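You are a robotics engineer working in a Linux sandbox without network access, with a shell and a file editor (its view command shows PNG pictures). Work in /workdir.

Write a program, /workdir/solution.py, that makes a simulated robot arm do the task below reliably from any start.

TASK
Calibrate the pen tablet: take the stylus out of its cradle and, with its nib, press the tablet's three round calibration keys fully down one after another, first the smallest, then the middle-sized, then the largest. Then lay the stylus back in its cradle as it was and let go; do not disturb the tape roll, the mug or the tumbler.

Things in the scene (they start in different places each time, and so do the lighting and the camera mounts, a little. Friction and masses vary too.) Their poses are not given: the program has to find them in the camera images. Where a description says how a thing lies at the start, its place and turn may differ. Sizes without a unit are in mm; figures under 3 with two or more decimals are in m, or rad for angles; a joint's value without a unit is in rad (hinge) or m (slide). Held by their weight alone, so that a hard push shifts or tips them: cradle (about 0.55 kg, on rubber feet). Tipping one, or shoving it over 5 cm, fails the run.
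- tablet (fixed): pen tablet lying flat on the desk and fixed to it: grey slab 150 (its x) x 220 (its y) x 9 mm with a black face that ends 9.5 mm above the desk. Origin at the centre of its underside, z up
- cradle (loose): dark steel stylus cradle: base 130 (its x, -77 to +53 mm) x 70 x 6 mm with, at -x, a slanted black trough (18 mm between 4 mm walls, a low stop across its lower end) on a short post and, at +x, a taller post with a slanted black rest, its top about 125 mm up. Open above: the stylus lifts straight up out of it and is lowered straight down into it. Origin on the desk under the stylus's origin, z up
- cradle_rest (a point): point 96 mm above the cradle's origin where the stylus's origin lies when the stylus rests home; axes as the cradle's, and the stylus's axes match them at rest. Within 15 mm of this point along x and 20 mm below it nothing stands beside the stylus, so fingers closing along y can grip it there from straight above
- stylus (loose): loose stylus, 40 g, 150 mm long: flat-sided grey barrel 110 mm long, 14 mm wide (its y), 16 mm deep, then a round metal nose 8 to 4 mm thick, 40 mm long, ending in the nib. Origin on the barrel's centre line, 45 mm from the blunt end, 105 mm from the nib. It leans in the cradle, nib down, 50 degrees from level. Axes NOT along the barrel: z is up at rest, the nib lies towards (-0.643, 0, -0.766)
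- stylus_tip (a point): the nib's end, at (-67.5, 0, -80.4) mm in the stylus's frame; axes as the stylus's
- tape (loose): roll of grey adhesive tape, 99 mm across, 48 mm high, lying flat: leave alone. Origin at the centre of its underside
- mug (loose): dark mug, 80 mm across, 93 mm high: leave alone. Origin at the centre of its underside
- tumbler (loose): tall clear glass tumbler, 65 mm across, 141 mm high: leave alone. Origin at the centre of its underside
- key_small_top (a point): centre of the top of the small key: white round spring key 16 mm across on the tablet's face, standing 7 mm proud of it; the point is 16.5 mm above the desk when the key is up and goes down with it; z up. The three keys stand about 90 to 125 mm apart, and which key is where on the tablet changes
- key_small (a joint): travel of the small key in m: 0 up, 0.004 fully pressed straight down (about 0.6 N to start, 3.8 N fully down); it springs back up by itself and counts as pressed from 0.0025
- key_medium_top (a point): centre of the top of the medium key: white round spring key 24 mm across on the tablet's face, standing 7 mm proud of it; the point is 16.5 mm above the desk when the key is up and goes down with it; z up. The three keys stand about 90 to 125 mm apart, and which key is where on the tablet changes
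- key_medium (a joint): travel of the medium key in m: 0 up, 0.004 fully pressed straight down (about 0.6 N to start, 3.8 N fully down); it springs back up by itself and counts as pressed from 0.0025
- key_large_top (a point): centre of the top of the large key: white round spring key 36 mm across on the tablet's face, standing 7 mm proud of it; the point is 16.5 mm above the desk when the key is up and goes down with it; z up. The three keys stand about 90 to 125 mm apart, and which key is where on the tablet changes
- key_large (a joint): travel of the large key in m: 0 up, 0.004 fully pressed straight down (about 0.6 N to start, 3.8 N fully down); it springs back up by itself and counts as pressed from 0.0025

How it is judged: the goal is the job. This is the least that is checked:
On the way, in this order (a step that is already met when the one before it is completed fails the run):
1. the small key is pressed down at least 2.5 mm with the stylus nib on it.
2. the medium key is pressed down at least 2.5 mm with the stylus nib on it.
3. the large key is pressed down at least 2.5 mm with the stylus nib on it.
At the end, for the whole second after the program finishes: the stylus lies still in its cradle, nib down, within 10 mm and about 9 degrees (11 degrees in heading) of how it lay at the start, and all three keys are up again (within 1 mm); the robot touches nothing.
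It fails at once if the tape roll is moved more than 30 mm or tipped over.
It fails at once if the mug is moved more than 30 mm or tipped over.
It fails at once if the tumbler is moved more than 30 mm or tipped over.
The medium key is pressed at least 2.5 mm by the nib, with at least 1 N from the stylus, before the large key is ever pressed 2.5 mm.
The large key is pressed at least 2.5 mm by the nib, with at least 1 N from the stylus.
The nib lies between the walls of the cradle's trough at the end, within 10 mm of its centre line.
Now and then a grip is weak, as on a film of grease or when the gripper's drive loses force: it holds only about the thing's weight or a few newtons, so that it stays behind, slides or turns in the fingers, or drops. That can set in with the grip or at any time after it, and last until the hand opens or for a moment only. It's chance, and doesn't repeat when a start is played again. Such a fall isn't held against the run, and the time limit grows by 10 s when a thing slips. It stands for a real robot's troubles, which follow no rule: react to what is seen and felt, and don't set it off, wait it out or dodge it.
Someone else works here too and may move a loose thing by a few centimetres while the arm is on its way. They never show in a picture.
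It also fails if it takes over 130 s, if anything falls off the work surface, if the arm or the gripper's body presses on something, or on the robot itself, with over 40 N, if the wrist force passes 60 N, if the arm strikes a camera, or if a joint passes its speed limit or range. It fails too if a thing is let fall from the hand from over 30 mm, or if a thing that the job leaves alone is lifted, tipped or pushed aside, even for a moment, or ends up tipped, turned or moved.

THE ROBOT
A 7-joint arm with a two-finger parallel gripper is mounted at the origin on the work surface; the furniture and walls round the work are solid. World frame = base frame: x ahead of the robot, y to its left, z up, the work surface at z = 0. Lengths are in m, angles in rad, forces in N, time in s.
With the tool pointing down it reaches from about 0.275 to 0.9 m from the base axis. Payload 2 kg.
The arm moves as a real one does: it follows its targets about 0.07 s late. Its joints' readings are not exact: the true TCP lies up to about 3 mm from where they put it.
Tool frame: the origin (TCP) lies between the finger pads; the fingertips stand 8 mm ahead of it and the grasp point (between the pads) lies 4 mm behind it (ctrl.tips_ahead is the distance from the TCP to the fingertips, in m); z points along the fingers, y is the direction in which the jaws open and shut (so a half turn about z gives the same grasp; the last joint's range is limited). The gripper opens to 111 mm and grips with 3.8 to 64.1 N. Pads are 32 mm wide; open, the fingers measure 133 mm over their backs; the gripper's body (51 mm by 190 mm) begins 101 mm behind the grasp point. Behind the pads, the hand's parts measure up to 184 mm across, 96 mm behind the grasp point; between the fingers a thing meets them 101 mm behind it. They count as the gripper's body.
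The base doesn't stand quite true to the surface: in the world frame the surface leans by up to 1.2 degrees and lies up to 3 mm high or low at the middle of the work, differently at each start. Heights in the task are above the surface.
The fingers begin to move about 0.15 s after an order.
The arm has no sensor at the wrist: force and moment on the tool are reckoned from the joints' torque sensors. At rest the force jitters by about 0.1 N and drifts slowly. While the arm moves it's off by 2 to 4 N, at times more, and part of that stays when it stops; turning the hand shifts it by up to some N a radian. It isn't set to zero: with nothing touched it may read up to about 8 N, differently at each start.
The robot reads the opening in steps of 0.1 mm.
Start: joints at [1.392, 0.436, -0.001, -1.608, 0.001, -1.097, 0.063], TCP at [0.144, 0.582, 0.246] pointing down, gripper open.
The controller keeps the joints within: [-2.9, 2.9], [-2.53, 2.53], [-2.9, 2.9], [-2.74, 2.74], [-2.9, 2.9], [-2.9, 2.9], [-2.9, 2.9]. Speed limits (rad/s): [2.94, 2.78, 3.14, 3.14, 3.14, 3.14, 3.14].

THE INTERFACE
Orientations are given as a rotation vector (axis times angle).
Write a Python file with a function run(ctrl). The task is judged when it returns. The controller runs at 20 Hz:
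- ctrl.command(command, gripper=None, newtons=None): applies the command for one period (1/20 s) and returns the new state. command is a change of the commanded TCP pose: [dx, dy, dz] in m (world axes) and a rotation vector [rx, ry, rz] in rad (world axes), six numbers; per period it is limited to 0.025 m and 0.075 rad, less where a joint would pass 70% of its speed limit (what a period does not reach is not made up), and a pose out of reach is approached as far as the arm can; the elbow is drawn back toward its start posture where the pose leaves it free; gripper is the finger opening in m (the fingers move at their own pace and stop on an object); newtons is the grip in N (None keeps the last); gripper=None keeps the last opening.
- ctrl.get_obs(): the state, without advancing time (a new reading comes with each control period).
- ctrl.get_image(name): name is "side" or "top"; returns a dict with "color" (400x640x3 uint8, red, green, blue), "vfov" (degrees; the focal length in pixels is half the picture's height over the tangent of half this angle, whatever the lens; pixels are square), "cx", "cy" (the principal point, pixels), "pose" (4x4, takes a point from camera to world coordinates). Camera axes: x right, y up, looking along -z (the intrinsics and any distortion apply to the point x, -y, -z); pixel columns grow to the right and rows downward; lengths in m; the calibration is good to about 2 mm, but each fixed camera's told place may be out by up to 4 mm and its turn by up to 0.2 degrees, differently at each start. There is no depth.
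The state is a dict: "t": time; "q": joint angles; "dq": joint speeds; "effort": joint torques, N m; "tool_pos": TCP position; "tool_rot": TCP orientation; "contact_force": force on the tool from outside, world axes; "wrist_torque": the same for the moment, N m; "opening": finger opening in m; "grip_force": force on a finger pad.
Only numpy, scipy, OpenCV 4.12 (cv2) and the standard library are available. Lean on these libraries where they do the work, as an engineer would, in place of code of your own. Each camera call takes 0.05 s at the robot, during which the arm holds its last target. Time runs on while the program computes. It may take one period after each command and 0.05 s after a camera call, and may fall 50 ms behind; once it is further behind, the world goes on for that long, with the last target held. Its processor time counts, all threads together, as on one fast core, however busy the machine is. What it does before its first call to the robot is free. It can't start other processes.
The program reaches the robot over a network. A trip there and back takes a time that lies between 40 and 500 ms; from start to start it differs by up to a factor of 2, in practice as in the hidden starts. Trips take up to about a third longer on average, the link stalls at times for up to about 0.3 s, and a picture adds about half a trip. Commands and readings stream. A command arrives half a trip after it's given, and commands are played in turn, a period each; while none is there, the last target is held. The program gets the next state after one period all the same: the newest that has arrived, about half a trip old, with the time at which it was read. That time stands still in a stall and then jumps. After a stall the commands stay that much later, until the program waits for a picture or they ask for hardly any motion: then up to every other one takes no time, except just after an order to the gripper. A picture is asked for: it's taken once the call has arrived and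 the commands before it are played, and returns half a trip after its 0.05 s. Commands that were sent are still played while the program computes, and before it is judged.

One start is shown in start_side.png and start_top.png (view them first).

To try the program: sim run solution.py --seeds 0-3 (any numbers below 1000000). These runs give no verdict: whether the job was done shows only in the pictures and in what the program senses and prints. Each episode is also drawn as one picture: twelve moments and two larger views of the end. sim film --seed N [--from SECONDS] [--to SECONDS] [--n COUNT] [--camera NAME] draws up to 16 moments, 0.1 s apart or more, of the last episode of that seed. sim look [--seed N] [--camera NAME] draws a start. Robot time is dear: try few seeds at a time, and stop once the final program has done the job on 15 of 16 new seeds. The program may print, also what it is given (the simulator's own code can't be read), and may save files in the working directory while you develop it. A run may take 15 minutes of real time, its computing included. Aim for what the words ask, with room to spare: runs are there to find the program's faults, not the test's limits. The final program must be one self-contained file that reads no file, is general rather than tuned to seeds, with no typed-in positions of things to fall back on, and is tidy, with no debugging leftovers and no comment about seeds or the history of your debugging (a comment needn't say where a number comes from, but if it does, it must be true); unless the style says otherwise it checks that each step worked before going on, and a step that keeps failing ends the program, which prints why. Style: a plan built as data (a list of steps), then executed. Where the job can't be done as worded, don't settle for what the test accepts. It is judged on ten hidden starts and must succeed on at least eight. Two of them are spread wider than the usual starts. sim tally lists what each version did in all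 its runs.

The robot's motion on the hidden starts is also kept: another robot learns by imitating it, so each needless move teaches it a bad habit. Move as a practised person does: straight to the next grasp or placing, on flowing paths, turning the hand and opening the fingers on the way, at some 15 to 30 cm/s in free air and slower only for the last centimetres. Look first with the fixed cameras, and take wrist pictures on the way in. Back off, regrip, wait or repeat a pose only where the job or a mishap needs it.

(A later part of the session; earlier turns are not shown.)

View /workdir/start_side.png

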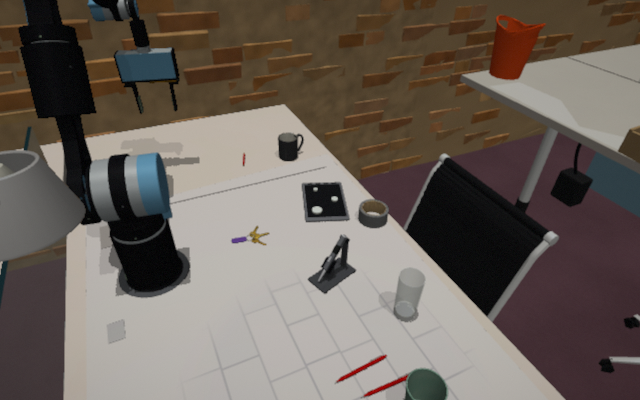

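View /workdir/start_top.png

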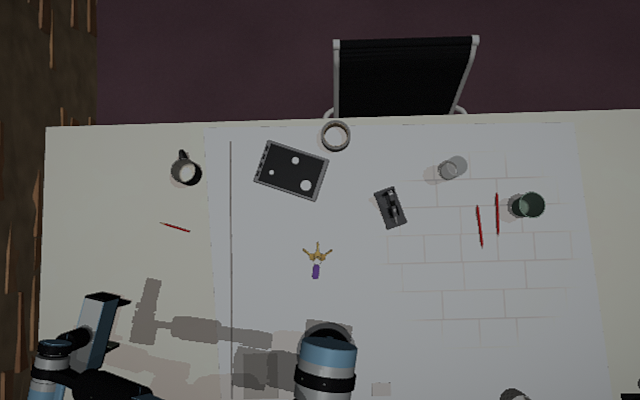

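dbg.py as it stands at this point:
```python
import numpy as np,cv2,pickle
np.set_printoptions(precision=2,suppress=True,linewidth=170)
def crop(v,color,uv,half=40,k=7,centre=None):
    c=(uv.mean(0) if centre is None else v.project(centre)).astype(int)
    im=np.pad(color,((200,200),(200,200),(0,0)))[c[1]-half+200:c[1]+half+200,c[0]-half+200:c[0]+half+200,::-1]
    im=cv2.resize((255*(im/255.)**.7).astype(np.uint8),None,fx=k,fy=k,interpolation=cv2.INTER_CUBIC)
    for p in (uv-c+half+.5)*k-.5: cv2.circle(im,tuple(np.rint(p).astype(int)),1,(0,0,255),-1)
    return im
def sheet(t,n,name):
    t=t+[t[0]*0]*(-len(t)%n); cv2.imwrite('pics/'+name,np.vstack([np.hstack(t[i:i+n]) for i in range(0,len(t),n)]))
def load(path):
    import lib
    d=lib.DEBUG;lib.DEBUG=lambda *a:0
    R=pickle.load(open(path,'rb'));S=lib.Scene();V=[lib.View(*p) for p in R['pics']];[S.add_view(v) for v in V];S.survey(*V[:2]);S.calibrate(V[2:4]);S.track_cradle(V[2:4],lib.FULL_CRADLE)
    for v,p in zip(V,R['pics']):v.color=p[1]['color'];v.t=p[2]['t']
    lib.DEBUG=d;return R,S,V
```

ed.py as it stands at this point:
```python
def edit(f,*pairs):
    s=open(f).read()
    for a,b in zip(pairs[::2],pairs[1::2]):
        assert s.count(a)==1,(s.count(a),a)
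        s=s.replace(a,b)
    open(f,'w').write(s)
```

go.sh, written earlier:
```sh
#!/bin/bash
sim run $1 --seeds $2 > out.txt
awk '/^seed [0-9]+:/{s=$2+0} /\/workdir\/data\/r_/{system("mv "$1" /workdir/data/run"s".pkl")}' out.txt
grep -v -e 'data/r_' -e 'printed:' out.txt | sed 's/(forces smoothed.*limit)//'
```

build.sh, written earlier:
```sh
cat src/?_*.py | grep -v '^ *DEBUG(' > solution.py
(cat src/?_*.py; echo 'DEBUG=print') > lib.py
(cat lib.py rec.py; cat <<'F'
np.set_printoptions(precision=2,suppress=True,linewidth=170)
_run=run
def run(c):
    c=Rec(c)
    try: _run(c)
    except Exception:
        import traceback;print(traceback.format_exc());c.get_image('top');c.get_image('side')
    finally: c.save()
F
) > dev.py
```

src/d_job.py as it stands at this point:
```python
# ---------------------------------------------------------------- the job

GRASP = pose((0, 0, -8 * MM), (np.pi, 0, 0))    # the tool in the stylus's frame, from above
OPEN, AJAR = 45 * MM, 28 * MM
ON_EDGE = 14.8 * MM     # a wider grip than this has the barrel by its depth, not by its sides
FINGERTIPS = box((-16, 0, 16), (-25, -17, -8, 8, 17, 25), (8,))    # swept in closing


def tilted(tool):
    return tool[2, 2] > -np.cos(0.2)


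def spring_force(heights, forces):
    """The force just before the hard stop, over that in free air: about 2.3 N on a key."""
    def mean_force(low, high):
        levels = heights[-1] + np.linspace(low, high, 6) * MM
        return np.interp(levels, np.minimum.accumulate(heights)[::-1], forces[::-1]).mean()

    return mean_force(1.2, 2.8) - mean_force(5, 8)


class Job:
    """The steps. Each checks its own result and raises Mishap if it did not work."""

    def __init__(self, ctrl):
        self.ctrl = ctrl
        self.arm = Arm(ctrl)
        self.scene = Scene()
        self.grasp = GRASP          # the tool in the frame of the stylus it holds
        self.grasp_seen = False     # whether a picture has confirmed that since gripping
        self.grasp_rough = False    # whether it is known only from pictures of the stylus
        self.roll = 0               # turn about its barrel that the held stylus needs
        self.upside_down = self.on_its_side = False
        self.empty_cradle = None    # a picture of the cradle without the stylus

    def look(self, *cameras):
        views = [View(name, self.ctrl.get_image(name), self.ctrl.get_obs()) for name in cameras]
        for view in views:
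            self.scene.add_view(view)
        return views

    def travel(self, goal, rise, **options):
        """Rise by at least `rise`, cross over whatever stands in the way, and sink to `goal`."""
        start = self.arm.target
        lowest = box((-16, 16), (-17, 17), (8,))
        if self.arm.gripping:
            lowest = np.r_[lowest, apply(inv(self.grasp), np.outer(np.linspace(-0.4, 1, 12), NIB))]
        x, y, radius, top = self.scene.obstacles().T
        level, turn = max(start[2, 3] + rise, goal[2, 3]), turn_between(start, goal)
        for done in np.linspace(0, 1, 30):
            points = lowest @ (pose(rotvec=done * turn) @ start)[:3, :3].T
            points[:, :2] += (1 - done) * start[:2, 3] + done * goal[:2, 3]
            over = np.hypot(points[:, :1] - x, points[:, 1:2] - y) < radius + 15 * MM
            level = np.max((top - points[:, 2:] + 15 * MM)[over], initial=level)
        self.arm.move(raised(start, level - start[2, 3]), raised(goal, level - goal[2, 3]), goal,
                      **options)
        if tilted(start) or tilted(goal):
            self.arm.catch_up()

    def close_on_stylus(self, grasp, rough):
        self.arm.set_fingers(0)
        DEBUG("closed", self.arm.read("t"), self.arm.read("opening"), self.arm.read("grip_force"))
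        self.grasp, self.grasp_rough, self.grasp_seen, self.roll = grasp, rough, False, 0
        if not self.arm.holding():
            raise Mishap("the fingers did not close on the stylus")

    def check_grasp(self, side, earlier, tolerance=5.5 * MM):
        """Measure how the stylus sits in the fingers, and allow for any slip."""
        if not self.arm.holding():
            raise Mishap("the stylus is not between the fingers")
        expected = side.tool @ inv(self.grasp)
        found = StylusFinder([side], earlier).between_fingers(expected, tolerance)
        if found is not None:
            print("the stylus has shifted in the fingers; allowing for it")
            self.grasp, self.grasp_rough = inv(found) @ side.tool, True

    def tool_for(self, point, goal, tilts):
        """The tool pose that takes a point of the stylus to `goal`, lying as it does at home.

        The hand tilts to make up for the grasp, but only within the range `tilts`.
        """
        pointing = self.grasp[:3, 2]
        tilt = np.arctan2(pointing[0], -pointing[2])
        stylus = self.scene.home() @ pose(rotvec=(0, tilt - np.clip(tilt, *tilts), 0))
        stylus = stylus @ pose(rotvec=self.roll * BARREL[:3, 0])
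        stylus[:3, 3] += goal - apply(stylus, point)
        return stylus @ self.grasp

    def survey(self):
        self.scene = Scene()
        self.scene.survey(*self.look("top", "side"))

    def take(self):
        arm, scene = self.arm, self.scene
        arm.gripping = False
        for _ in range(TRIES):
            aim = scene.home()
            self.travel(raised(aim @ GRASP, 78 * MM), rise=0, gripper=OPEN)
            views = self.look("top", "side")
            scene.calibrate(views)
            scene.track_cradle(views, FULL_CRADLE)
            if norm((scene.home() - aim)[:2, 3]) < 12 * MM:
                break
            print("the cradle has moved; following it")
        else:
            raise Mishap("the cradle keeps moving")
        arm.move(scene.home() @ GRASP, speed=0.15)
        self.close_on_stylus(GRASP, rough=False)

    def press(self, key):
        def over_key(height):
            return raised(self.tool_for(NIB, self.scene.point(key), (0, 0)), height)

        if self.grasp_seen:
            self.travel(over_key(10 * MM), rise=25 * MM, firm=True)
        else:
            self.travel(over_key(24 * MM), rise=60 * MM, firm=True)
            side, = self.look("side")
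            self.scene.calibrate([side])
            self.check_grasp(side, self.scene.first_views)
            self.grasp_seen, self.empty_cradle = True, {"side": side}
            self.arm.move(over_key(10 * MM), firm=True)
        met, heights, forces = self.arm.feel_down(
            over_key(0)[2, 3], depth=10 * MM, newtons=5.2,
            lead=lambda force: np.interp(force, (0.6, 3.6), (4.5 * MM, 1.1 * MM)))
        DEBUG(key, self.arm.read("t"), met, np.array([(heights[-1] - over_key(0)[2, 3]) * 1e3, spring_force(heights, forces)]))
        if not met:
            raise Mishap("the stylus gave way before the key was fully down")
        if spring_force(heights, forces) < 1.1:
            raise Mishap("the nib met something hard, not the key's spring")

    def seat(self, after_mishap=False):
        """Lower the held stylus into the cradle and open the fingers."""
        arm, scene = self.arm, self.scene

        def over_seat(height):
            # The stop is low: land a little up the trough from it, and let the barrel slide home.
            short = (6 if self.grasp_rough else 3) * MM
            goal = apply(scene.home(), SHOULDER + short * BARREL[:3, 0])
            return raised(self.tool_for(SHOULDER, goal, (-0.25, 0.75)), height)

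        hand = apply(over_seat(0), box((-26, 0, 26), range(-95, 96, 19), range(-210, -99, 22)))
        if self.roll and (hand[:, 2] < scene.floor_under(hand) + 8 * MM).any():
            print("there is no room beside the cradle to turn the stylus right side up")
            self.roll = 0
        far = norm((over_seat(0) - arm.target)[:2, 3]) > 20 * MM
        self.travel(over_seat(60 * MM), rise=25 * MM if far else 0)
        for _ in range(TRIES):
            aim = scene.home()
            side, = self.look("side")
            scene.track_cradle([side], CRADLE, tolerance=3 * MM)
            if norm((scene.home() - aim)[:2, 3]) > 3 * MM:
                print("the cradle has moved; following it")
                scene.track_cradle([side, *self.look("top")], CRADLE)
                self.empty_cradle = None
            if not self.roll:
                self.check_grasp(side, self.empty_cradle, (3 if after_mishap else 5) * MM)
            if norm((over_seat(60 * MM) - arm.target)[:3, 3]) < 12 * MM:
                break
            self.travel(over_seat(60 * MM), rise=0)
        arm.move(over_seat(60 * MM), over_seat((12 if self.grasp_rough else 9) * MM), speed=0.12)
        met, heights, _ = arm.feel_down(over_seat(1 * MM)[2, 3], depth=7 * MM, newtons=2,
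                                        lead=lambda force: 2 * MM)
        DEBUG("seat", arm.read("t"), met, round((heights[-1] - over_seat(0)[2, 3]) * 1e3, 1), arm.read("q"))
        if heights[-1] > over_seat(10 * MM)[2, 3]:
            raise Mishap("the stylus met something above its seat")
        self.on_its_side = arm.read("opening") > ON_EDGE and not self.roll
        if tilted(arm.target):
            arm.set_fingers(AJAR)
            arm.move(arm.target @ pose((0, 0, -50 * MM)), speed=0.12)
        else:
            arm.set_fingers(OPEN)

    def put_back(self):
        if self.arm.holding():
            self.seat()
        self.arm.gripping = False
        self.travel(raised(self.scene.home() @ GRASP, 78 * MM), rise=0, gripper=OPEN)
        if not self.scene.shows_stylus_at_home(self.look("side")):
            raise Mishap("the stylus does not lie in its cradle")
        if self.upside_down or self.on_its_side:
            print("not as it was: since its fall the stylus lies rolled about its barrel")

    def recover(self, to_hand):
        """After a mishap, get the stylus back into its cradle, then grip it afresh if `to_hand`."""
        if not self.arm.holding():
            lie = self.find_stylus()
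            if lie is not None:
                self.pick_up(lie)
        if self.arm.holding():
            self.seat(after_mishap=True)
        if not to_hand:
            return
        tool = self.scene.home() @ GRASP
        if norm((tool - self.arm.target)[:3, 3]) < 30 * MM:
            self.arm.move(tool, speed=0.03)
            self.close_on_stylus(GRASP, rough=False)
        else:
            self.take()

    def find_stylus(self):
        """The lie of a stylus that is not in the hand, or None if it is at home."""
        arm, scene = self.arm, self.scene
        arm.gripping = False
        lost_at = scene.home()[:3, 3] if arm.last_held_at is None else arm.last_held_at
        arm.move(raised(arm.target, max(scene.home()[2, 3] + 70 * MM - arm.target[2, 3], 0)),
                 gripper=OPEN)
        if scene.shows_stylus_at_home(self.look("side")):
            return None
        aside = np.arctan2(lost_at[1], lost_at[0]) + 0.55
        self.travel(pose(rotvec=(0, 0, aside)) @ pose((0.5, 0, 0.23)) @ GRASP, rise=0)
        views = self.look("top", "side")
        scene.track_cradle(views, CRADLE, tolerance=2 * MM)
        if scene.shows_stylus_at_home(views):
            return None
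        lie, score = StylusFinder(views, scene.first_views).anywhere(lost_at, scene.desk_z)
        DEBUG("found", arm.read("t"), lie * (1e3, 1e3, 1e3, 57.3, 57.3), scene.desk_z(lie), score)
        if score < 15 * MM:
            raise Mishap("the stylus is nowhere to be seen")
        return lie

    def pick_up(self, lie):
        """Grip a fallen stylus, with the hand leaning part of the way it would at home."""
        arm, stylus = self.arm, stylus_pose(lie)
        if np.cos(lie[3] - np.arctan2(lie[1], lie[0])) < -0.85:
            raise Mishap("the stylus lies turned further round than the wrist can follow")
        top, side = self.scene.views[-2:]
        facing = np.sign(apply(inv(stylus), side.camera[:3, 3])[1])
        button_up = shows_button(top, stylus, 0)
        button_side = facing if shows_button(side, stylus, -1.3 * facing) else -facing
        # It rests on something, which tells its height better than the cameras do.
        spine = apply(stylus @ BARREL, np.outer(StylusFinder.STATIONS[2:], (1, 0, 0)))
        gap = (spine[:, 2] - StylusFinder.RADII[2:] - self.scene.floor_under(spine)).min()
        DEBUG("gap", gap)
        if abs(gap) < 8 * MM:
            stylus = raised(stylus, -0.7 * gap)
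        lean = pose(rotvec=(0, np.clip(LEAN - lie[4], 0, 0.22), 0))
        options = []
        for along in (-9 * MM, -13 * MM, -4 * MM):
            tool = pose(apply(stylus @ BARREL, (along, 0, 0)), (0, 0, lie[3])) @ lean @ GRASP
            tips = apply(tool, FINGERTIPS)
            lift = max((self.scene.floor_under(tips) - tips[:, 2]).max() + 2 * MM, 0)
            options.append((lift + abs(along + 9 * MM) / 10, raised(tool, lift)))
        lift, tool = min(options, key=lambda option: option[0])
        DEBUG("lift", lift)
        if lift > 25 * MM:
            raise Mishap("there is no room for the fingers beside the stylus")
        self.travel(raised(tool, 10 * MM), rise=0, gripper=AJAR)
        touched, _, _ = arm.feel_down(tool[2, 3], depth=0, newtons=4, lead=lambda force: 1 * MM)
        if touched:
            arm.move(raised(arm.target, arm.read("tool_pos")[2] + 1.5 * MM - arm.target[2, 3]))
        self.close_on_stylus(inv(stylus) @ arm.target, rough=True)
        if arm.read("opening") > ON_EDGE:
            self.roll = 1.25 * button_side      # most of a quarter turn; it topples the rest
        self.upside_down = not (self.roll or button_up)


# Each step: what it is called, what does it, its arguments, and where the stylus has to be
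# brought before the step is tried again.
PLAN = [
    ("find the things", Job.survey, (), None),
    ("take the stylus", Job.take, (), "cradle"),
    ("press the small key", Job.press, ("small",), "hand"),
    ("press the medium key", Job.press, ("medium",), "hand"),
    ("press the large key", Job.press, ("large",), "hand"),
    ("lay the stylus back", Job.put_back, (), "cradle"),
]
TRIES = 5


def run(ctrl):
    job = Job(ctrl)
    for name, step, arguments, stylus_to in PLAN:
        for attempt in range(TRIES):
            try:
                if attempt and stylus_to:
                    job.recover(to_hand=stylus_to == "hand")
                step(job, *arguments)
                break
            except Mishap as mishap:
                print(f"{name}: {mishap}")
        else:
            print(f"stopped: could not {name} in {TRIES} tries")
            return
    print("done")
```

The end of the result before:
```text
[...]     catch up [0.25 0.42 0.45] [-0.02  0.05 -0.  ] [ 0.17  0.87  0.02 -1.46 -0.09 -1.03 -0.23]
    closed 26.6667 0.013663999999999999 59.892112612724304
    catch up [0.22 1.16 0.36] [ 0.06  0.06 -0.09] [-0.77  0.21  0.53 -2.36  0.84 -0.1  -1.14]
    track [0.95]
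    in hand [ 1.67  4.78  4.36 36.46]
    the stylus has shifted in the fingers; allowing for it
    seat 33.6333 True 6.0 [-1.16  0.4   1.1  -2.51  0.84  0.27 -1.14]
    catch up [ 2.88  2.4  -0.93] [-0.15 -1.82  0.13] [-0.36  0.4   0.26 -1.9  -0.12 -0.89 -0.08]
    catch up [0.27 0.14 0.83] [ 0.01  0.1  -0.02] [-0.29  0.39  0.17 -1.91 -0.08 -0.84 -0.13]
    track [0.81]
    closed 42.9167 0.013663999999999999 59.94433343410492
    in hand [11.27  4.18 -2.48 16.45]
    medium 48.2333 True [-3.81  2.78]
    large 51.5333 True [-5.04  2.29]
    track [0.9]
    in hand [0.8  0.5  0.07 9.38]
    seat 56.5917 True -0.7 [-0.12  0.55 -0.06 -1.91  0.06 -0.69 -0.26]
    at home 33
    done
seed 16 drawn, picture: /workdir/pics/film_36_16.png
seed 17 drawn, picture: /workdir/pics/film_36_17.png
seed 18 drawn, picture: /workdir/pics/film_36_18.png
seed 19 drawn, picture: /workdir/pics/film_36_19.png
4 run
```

```bash
cd /workdir; mkdir -p data/c; cp data/run1[6-9].pkl data/c; cat > show.py <<'E'
from lib import *
from dbg import *
import sys,lib
u=[]
for s in range(int(sys.argv[1]),int(sys.argv[2])+1):
    R,S,V=load(f'data/run{s}.pkl');p=S.cradle_place.copy();T=S.home();lib.DEBUG=lambda *a:0
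    S.track_cradle(V[-1:],FULL_CRADLE);print(s,'cradle shift',(S.cradle_place-p)*(1e3,1e3,57.3),S.values['desk']*1e3)
    for v in (V[3],V[-1]):u.append(crop(v,v.color,v.project(apply(T,[NIB,NIB*0])),half=28,k=4,centre=apply(T,NIB/2)))
sheet(u,8,'o.png')
E
python3 show.py 16 19
```

View /workdir/pics/o.png

View /workdir/pics/film_36_16.png

```text
16 cradle shift [0.93 0.37 0.03] [ 1.5  -1.14 -3.26]
17 cradle shift [ 3.05  3.16 -0.41] [-2.14  3.07 16.85]
18 cradle shift [0.74 0.03 0.55] [-1.02  0.82 -0.85]
19 cradle shift [ 2.54  1.07 -0.24] [-2.66  1.92  5.63]
```

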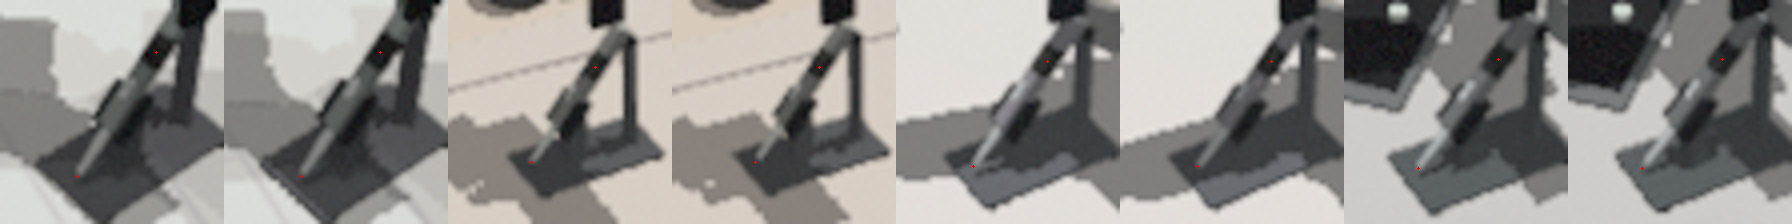

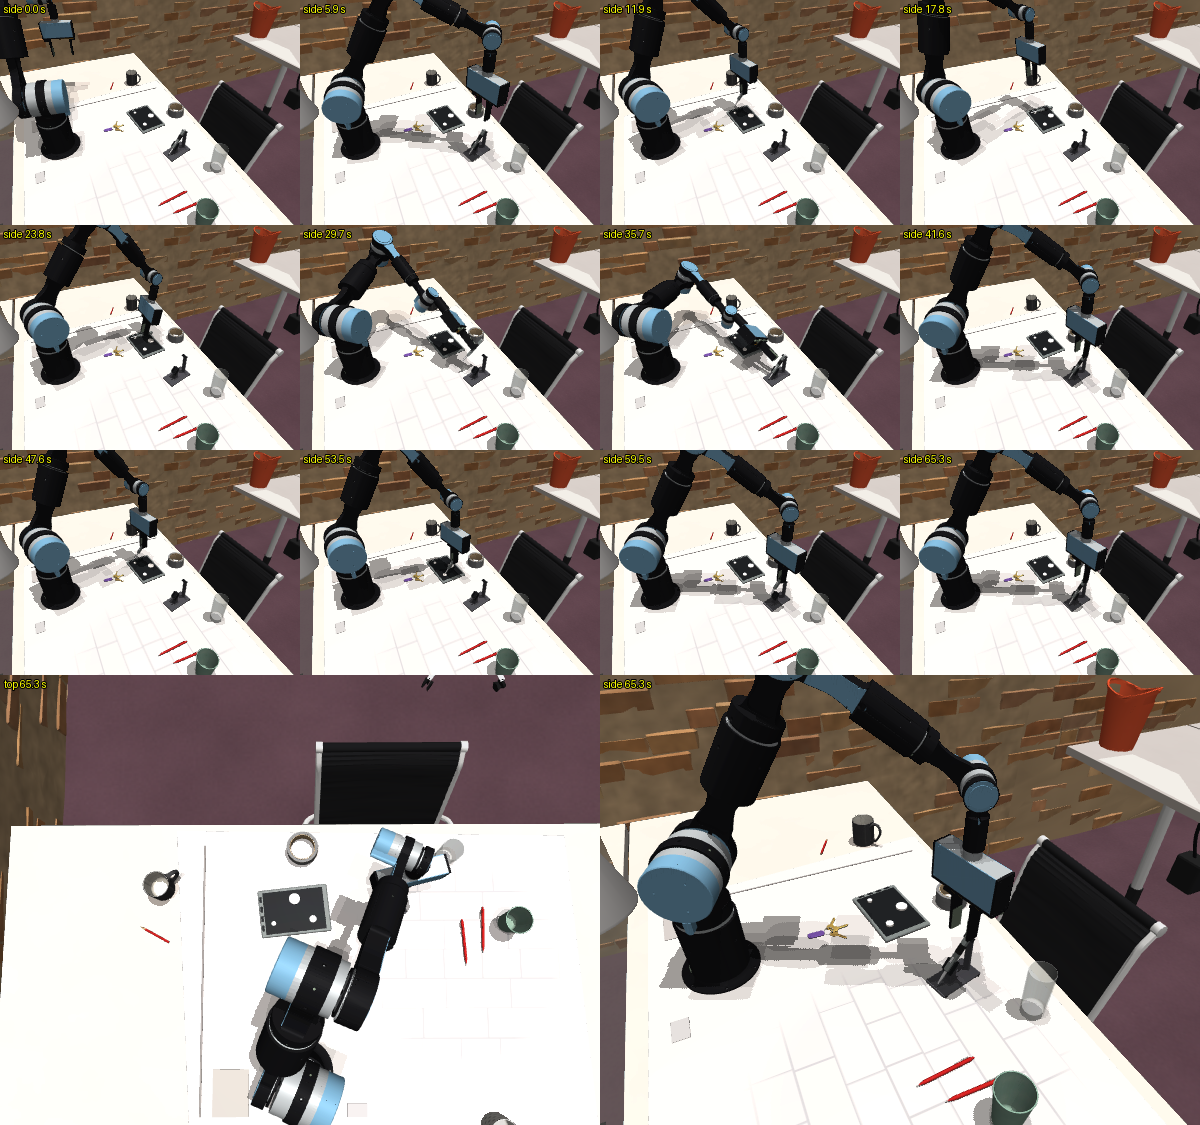

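```bash
cd /workdir; python3 - <<'E'
from ed import edit
edit('src/c_arm.py',"0.38, 0.6","0.35, 0.6")
edit('src/d_job.py',"depth=10 * MM","depth=11.5 * MM",
'''            lie = self.find_stylus()
            if lie is not None:
                self.pick_up(lie)''','''            fallen = self.find_stylus()
            if fallen:
                self.pick_up(*fallen)''',
"The lie of a stylus that is not in the hand, or None if it is at home.","The lie of a lost stylus and the pictures that show it, or None if it is at home.",
"        return lie\n","        return lie, views\n","def pick_up(self, lie):","def pick_up(self, lie, views):","self.scene.views[-2:]","views",
"]\nTRIES = 5\n","]\n","GRASP = pose((0, 0, -8","TRIES = 5\nGRASP = pose((0, 0, -8")
E
sh build.sh; ./go.sh dev.py 20-27 | grep -v drawn; python3 show.py 20 27
cat > t14.py <<'E'
from lib import *
from dbg import *
import subprocess,os
d=pickle.load(open('data/seed0.pkl','rb'))
for s in range(200,230):
    f=subprocess.run(f'sim look --seed {s} --camera top',shell=True,capture_output=True,text=True).stdout.split()[-1]
    im=dict(d['top'],color=cv2.imread(f)[...,::-1]);v=View('top',im,d['obs']);S=Scene()
    try:k=np.mean([v.at_height(p,.016) for p in find_keys(v)],0)
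    except Mishap:k='FAIL '+f
    r=max((fit_outline([v],FULL_CRADLE,S.on_desk,(x+.012*np.cos(h),y+.012*np.sin(h),h),(.01,.01,.1)) for x,y,h in find_rectangles(v,(.13,.07),S.WORK_MIDDLE,S.WORK_SPAN,2)),key=lambda r:r[1])
    print(s,k,r[0],round(r[1],2))
E
python3 t14.py
```

View /workdir/pics/o.png

```text
seed 20: ran (26.17 s, 0.33 s of it while the program computed)
  peaks : {'wrist_N': 7.17, 'joint_speed': 0.24}
    track [0.91]
    closed 8.2833 0.013663999999999999 59.919962882995605
    in hand [ 3.67  1.04 -1.17 24.3 ]
    small 12.7667 True [-0.24  2.33]
    medium 15.3083 True [0.81 2.76]
    large 18.2583 True [-1.32  2.35]
    track [0.88]
    in hand [-2.16  5.22  7.33 14.76]
    seat 22.625 True 0.4 [-0.08  0.5  -0.11 -2.01  0.04 -0.63 -0.56]
    at home 47
    done
seed 21: ran (30.47 s, 0.32 s of it while the program computed)
  peaks : {'wrist_N': 8.52, 'joint_speed': 0.18}
    track [0.96]
    closed 8.0 0.013663999999999999 59.835553765296936
    in hand [ 0.28  0.22  0.09 32.37]
    small 13.6083 True [-7.17  2.46]
    medium 17.2083 True [-7.19  2.62]
    large 21.0583 True [-7.94  2.14]
    track [0.93]
    in hand [-0.69  0.93  1.52 31.79]
    seat 26.6 True -0.5 [ 0.43  0.72  0.03 -1.54 -0.04 -0.89  0.77]
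    at home 38
    done
seed 22: ran (32.34 s, 0.3 s of it while the program computed)
  peaks : {'wrist_N': 9.01, 'joint_speed': 0.28}
    track [0.97]
    closed 9.475 0.013663999999999999 59.81321096420288
    in hand [ 4.32 -0.86 -3.75 25.4 ]
    small 16.3167 True [-2.91  2.34]
    medium 19.4667 True [-3.77  2.04]
    large 22.6667 True [-3.87  1.92]
    track [0.95]
    in hand [ 2.28 -1.38 -3.01 30.8 ]
    seat 28.7083 True 0.2 [-0.43  0.64 -0.02 -1.71  0.   -0.79 -0.68]
    at home 49
    done
seed 23: ran (31.6 s, 0.32 s of it while the program computed)
  peaks : {'wrist_N': 10.97, 'joint_speed': 0.23}
    track [0.86]
    closed 7.225 0.013663999999999999 59.861363768577576
    in hand [ 4.28  1.81 -0.66 23.52]
    small 13.4583 True [-5.19  2.27]
    medium 16.8083 True [-4.78  2.22]
    large 20.8083 True [-4.82  2.19]
    track [0.86]
    in hand [ 0.21 -0.37 -0.53 35.4 ]
    seat 27.7417 True -0.3 [ 0.72  0.54 -0.03 -1.93  0.   -0.68  0.87]
    at home 36
    done
seed 24: ran (33.17 s, 0.3 s of it while the program computed)
  peaks : {'wrist_N': 9.55, 'joint_speed': 0.25}
    track [0.85]
    closed 9.8333 0.013663999999999999 59.993035197257996
    in hand [ 0.07 -1.35 -1.55 32.64]
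    small 16.275 True [-3.43  2.37]
    medium 20.025 True [-3.64  2.65]
    large 23.125 True [-2.77  2.41]
    track [0.93]
    in hand [-0.36 -0.26 -0.04 36.46]
    seat 29.1167 True -0.6 [-0.23  0.62 -0.01 -1.76  0.03 -0.77  0.03]
    at home 29
    done
seed 25: ran (29.65 s, 0.37 s of it while the program computed)
  peaks : {'wrist_N': 16.4, 'joint_speed': 0.22}
    track [0.95]
    closed 7.75 0.013663999999999999 59.996986985206604
    in hand [ 2.71  3.18  1.88 35.7 ]
    small 13.5833 True [-8.05  2.23]
    medium 17.0833 True [-7.11  2.64]
    large 20.6833 True [-6.25  1.91]
    track [0.96]
    in hand [ 0.55  0.2  -0.11 37.86]
    seat 25.725 True 0.0 [ 0.49  0.55 -0.04 -1.89  0.02 -0.7   0.24]
    at home 29
    done
seed 26: ran (26.63 s, 0.29 s of it while the program computed)
  peaks : {'wrist_N': 10.2, 'joint_speed': 0.23}
    track [0.9]
    closed 7.5083 0.013663999999999999 59.995994567871094
    in hand [ 3.9   1.98 -0.24 28.29]
    small 12.6083 True [-1.8   2.18]
    medium 15.4583 True [-2.72  2.18]
    large 18.2083 True [-3.06  2.55]
    track [0.95]
    in hand [ 0.17 -1.42 -1.7  43.71]
    seat 23.05 True 0.6 [ 0.26  0.49 -0.05 -2.03  0.04 -0.62  0.41]
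    at home 35
    done
seed 27: ran (39.31 s, 0.33 s of it while the program computed)
  peaks : {'wrist_N': 8.53, 'joint_speed': 0.25}
    track [0.89]
    closed 9.4583 0.013663999999999999 59.99567449092865
    press the small key: the grip has lost its force
    track [0.92]
    in hand [-0.83  0.19  0.77 13.91]
    seat 16.025 False -5.3 [-0.15  0.54 -0.07 -1.94  0.08 -0.66 -0.06]
    closed 17.975 0.013663999999999999 59.99461770057678
    in hand [ 4.84  0.66 -2.35 34.45]
    small 23.5417 True [-3.2  2.3]
    medium 26.6417 True [-2.63  2.56]
    large 29.7917 True [-2.34  2.69]
    track [0.92]
    in hand [ 1.41  0.6  -0.2  18.58]
    seat 35.3 True 0.1 [-0.17  0.53 -0.05 -1.94  0.06 -0.67 -0.05]
    at home 41
    done
8 run
20 cradle shift [-0.1   0.09 -0.01] [ -2.65   2.2  -26.9 ]
21 cradle shift [ 0.37 -0.36 -0.29] [ -1.03  -4.97 -16.63]
22 cradle shift [ 0.13 -0.28 -0.14] [-1.7  -0.27 -8.03]
23 cradle shift [ 0.93 -0.49 -0.07] [ -1.24   4.3  -11.44]
24 cradle shift [ 1.54 -0.37  0.08] [-2.33 -0.52 15.15]
25 cradle shift [ 0.09  0.32 -0.73] [-1.22  0.6  -9.92]
26 cradle shift [ 0.09 -0.18 -0.11] [-3.7   2.37  2.5 ]
27 cradle shift [0.01 0.05 0.07] [-1.05  3.18 10.86]
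200 [ 0.5  -0.22  0.02] [ 0.45  0.3  -0.11] 0.95
201 [ 0.55 -0.06  0.02] [ 0.51  0.24 -0.  ] 0.97
202 [ 0.59 -0.21  0.02] [0.51 0.22 0.24] 0.95
203 [ 0.63 -0.1   0.02] [ 0.59  0.24 -0.05] 0.97
204 [ 0.46 -0.02  0.02] [ 0.51  0.22 -0.16] 0.97
205 [ 0.48 -0.21  0.02] [ 0.64  0.03 -0.27] 0.97
206 [ 0.62 -0.13  0.02] [0.59 0.17 0.26] 0.92
207 [ 0.55 -0.08  0.02] [ 0.5   0.18 -0.13] 0.96
208 [ 0.48 -0.03  0.02] [0.63 0.24 0.31] 0.86
209 [0.54 0.23 0.02] [ 0.59 -0.09  0.16] 0.9
210 [0.56 0.13 0.02] [ 0.44 -0.21 -0.01] 0.97
211 [ 0.6  -0.16  0.02] [0.43 0.24 0.05] 0.91
212 [0.49 0.21 0.02] [ 0.6  -0.13  0.09] 0.9
213 [0.44 0.24 0.02] [ 0.6  -0.26 -0.29] 0.97
214 [ 0.54 -0.16  0.02] [ 0.47  0.16 -0.31] 0.98
215 [ 0.5  -0.27  0.02] [0.52 0.21 0.04] 0.98
216 [ 0.47 -0.11  0.02] [ 0.53  0.08 -0.04] 0.95
217 [ 0.66 -0.11  0.02] [0.64 0.34 0.16] 0.92
218 [ 0.51 -0.16  0.02] [ 0.55  0.21 -0.26] 0.93
219 [0.49 0.24 0.02] [ 0.51 -0.25 -0.22] 0.91
220 [0.55 0.22 0.02] [ 0.46 -0.25  0.35] 0.95
221 [ 0.45 -0.23  0.02] [ 0.6   0.14 -0.18] 0.93
222 [0.61 0.23 0.02] [ 0.6  -0.09  0.04] 0.97
223 [0.58 0.15 0.02] [ 0.44 -0.27  0.12] 0.85
224 [0.57 0.25 0.02] [ 0.55 -0.14  0.31] 0.97
225 [ 0.45 -0.18  0.02] [0.48 0.19 0.16] 0.98
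226 [ 0.52 -0.1   0.02] [ 0.52  0.16 -0.32] 0.97
227 [0.53 0.09 0.02] [ 0.55 -0.16  0.35] 0.97
228 [ 0.62 -0.26  0.02] [0.55 0.18 0.31] 0.97
229 [ 0.47 -0.08  0.02] [ 0.42  0.25 -0.08] 0.99
```

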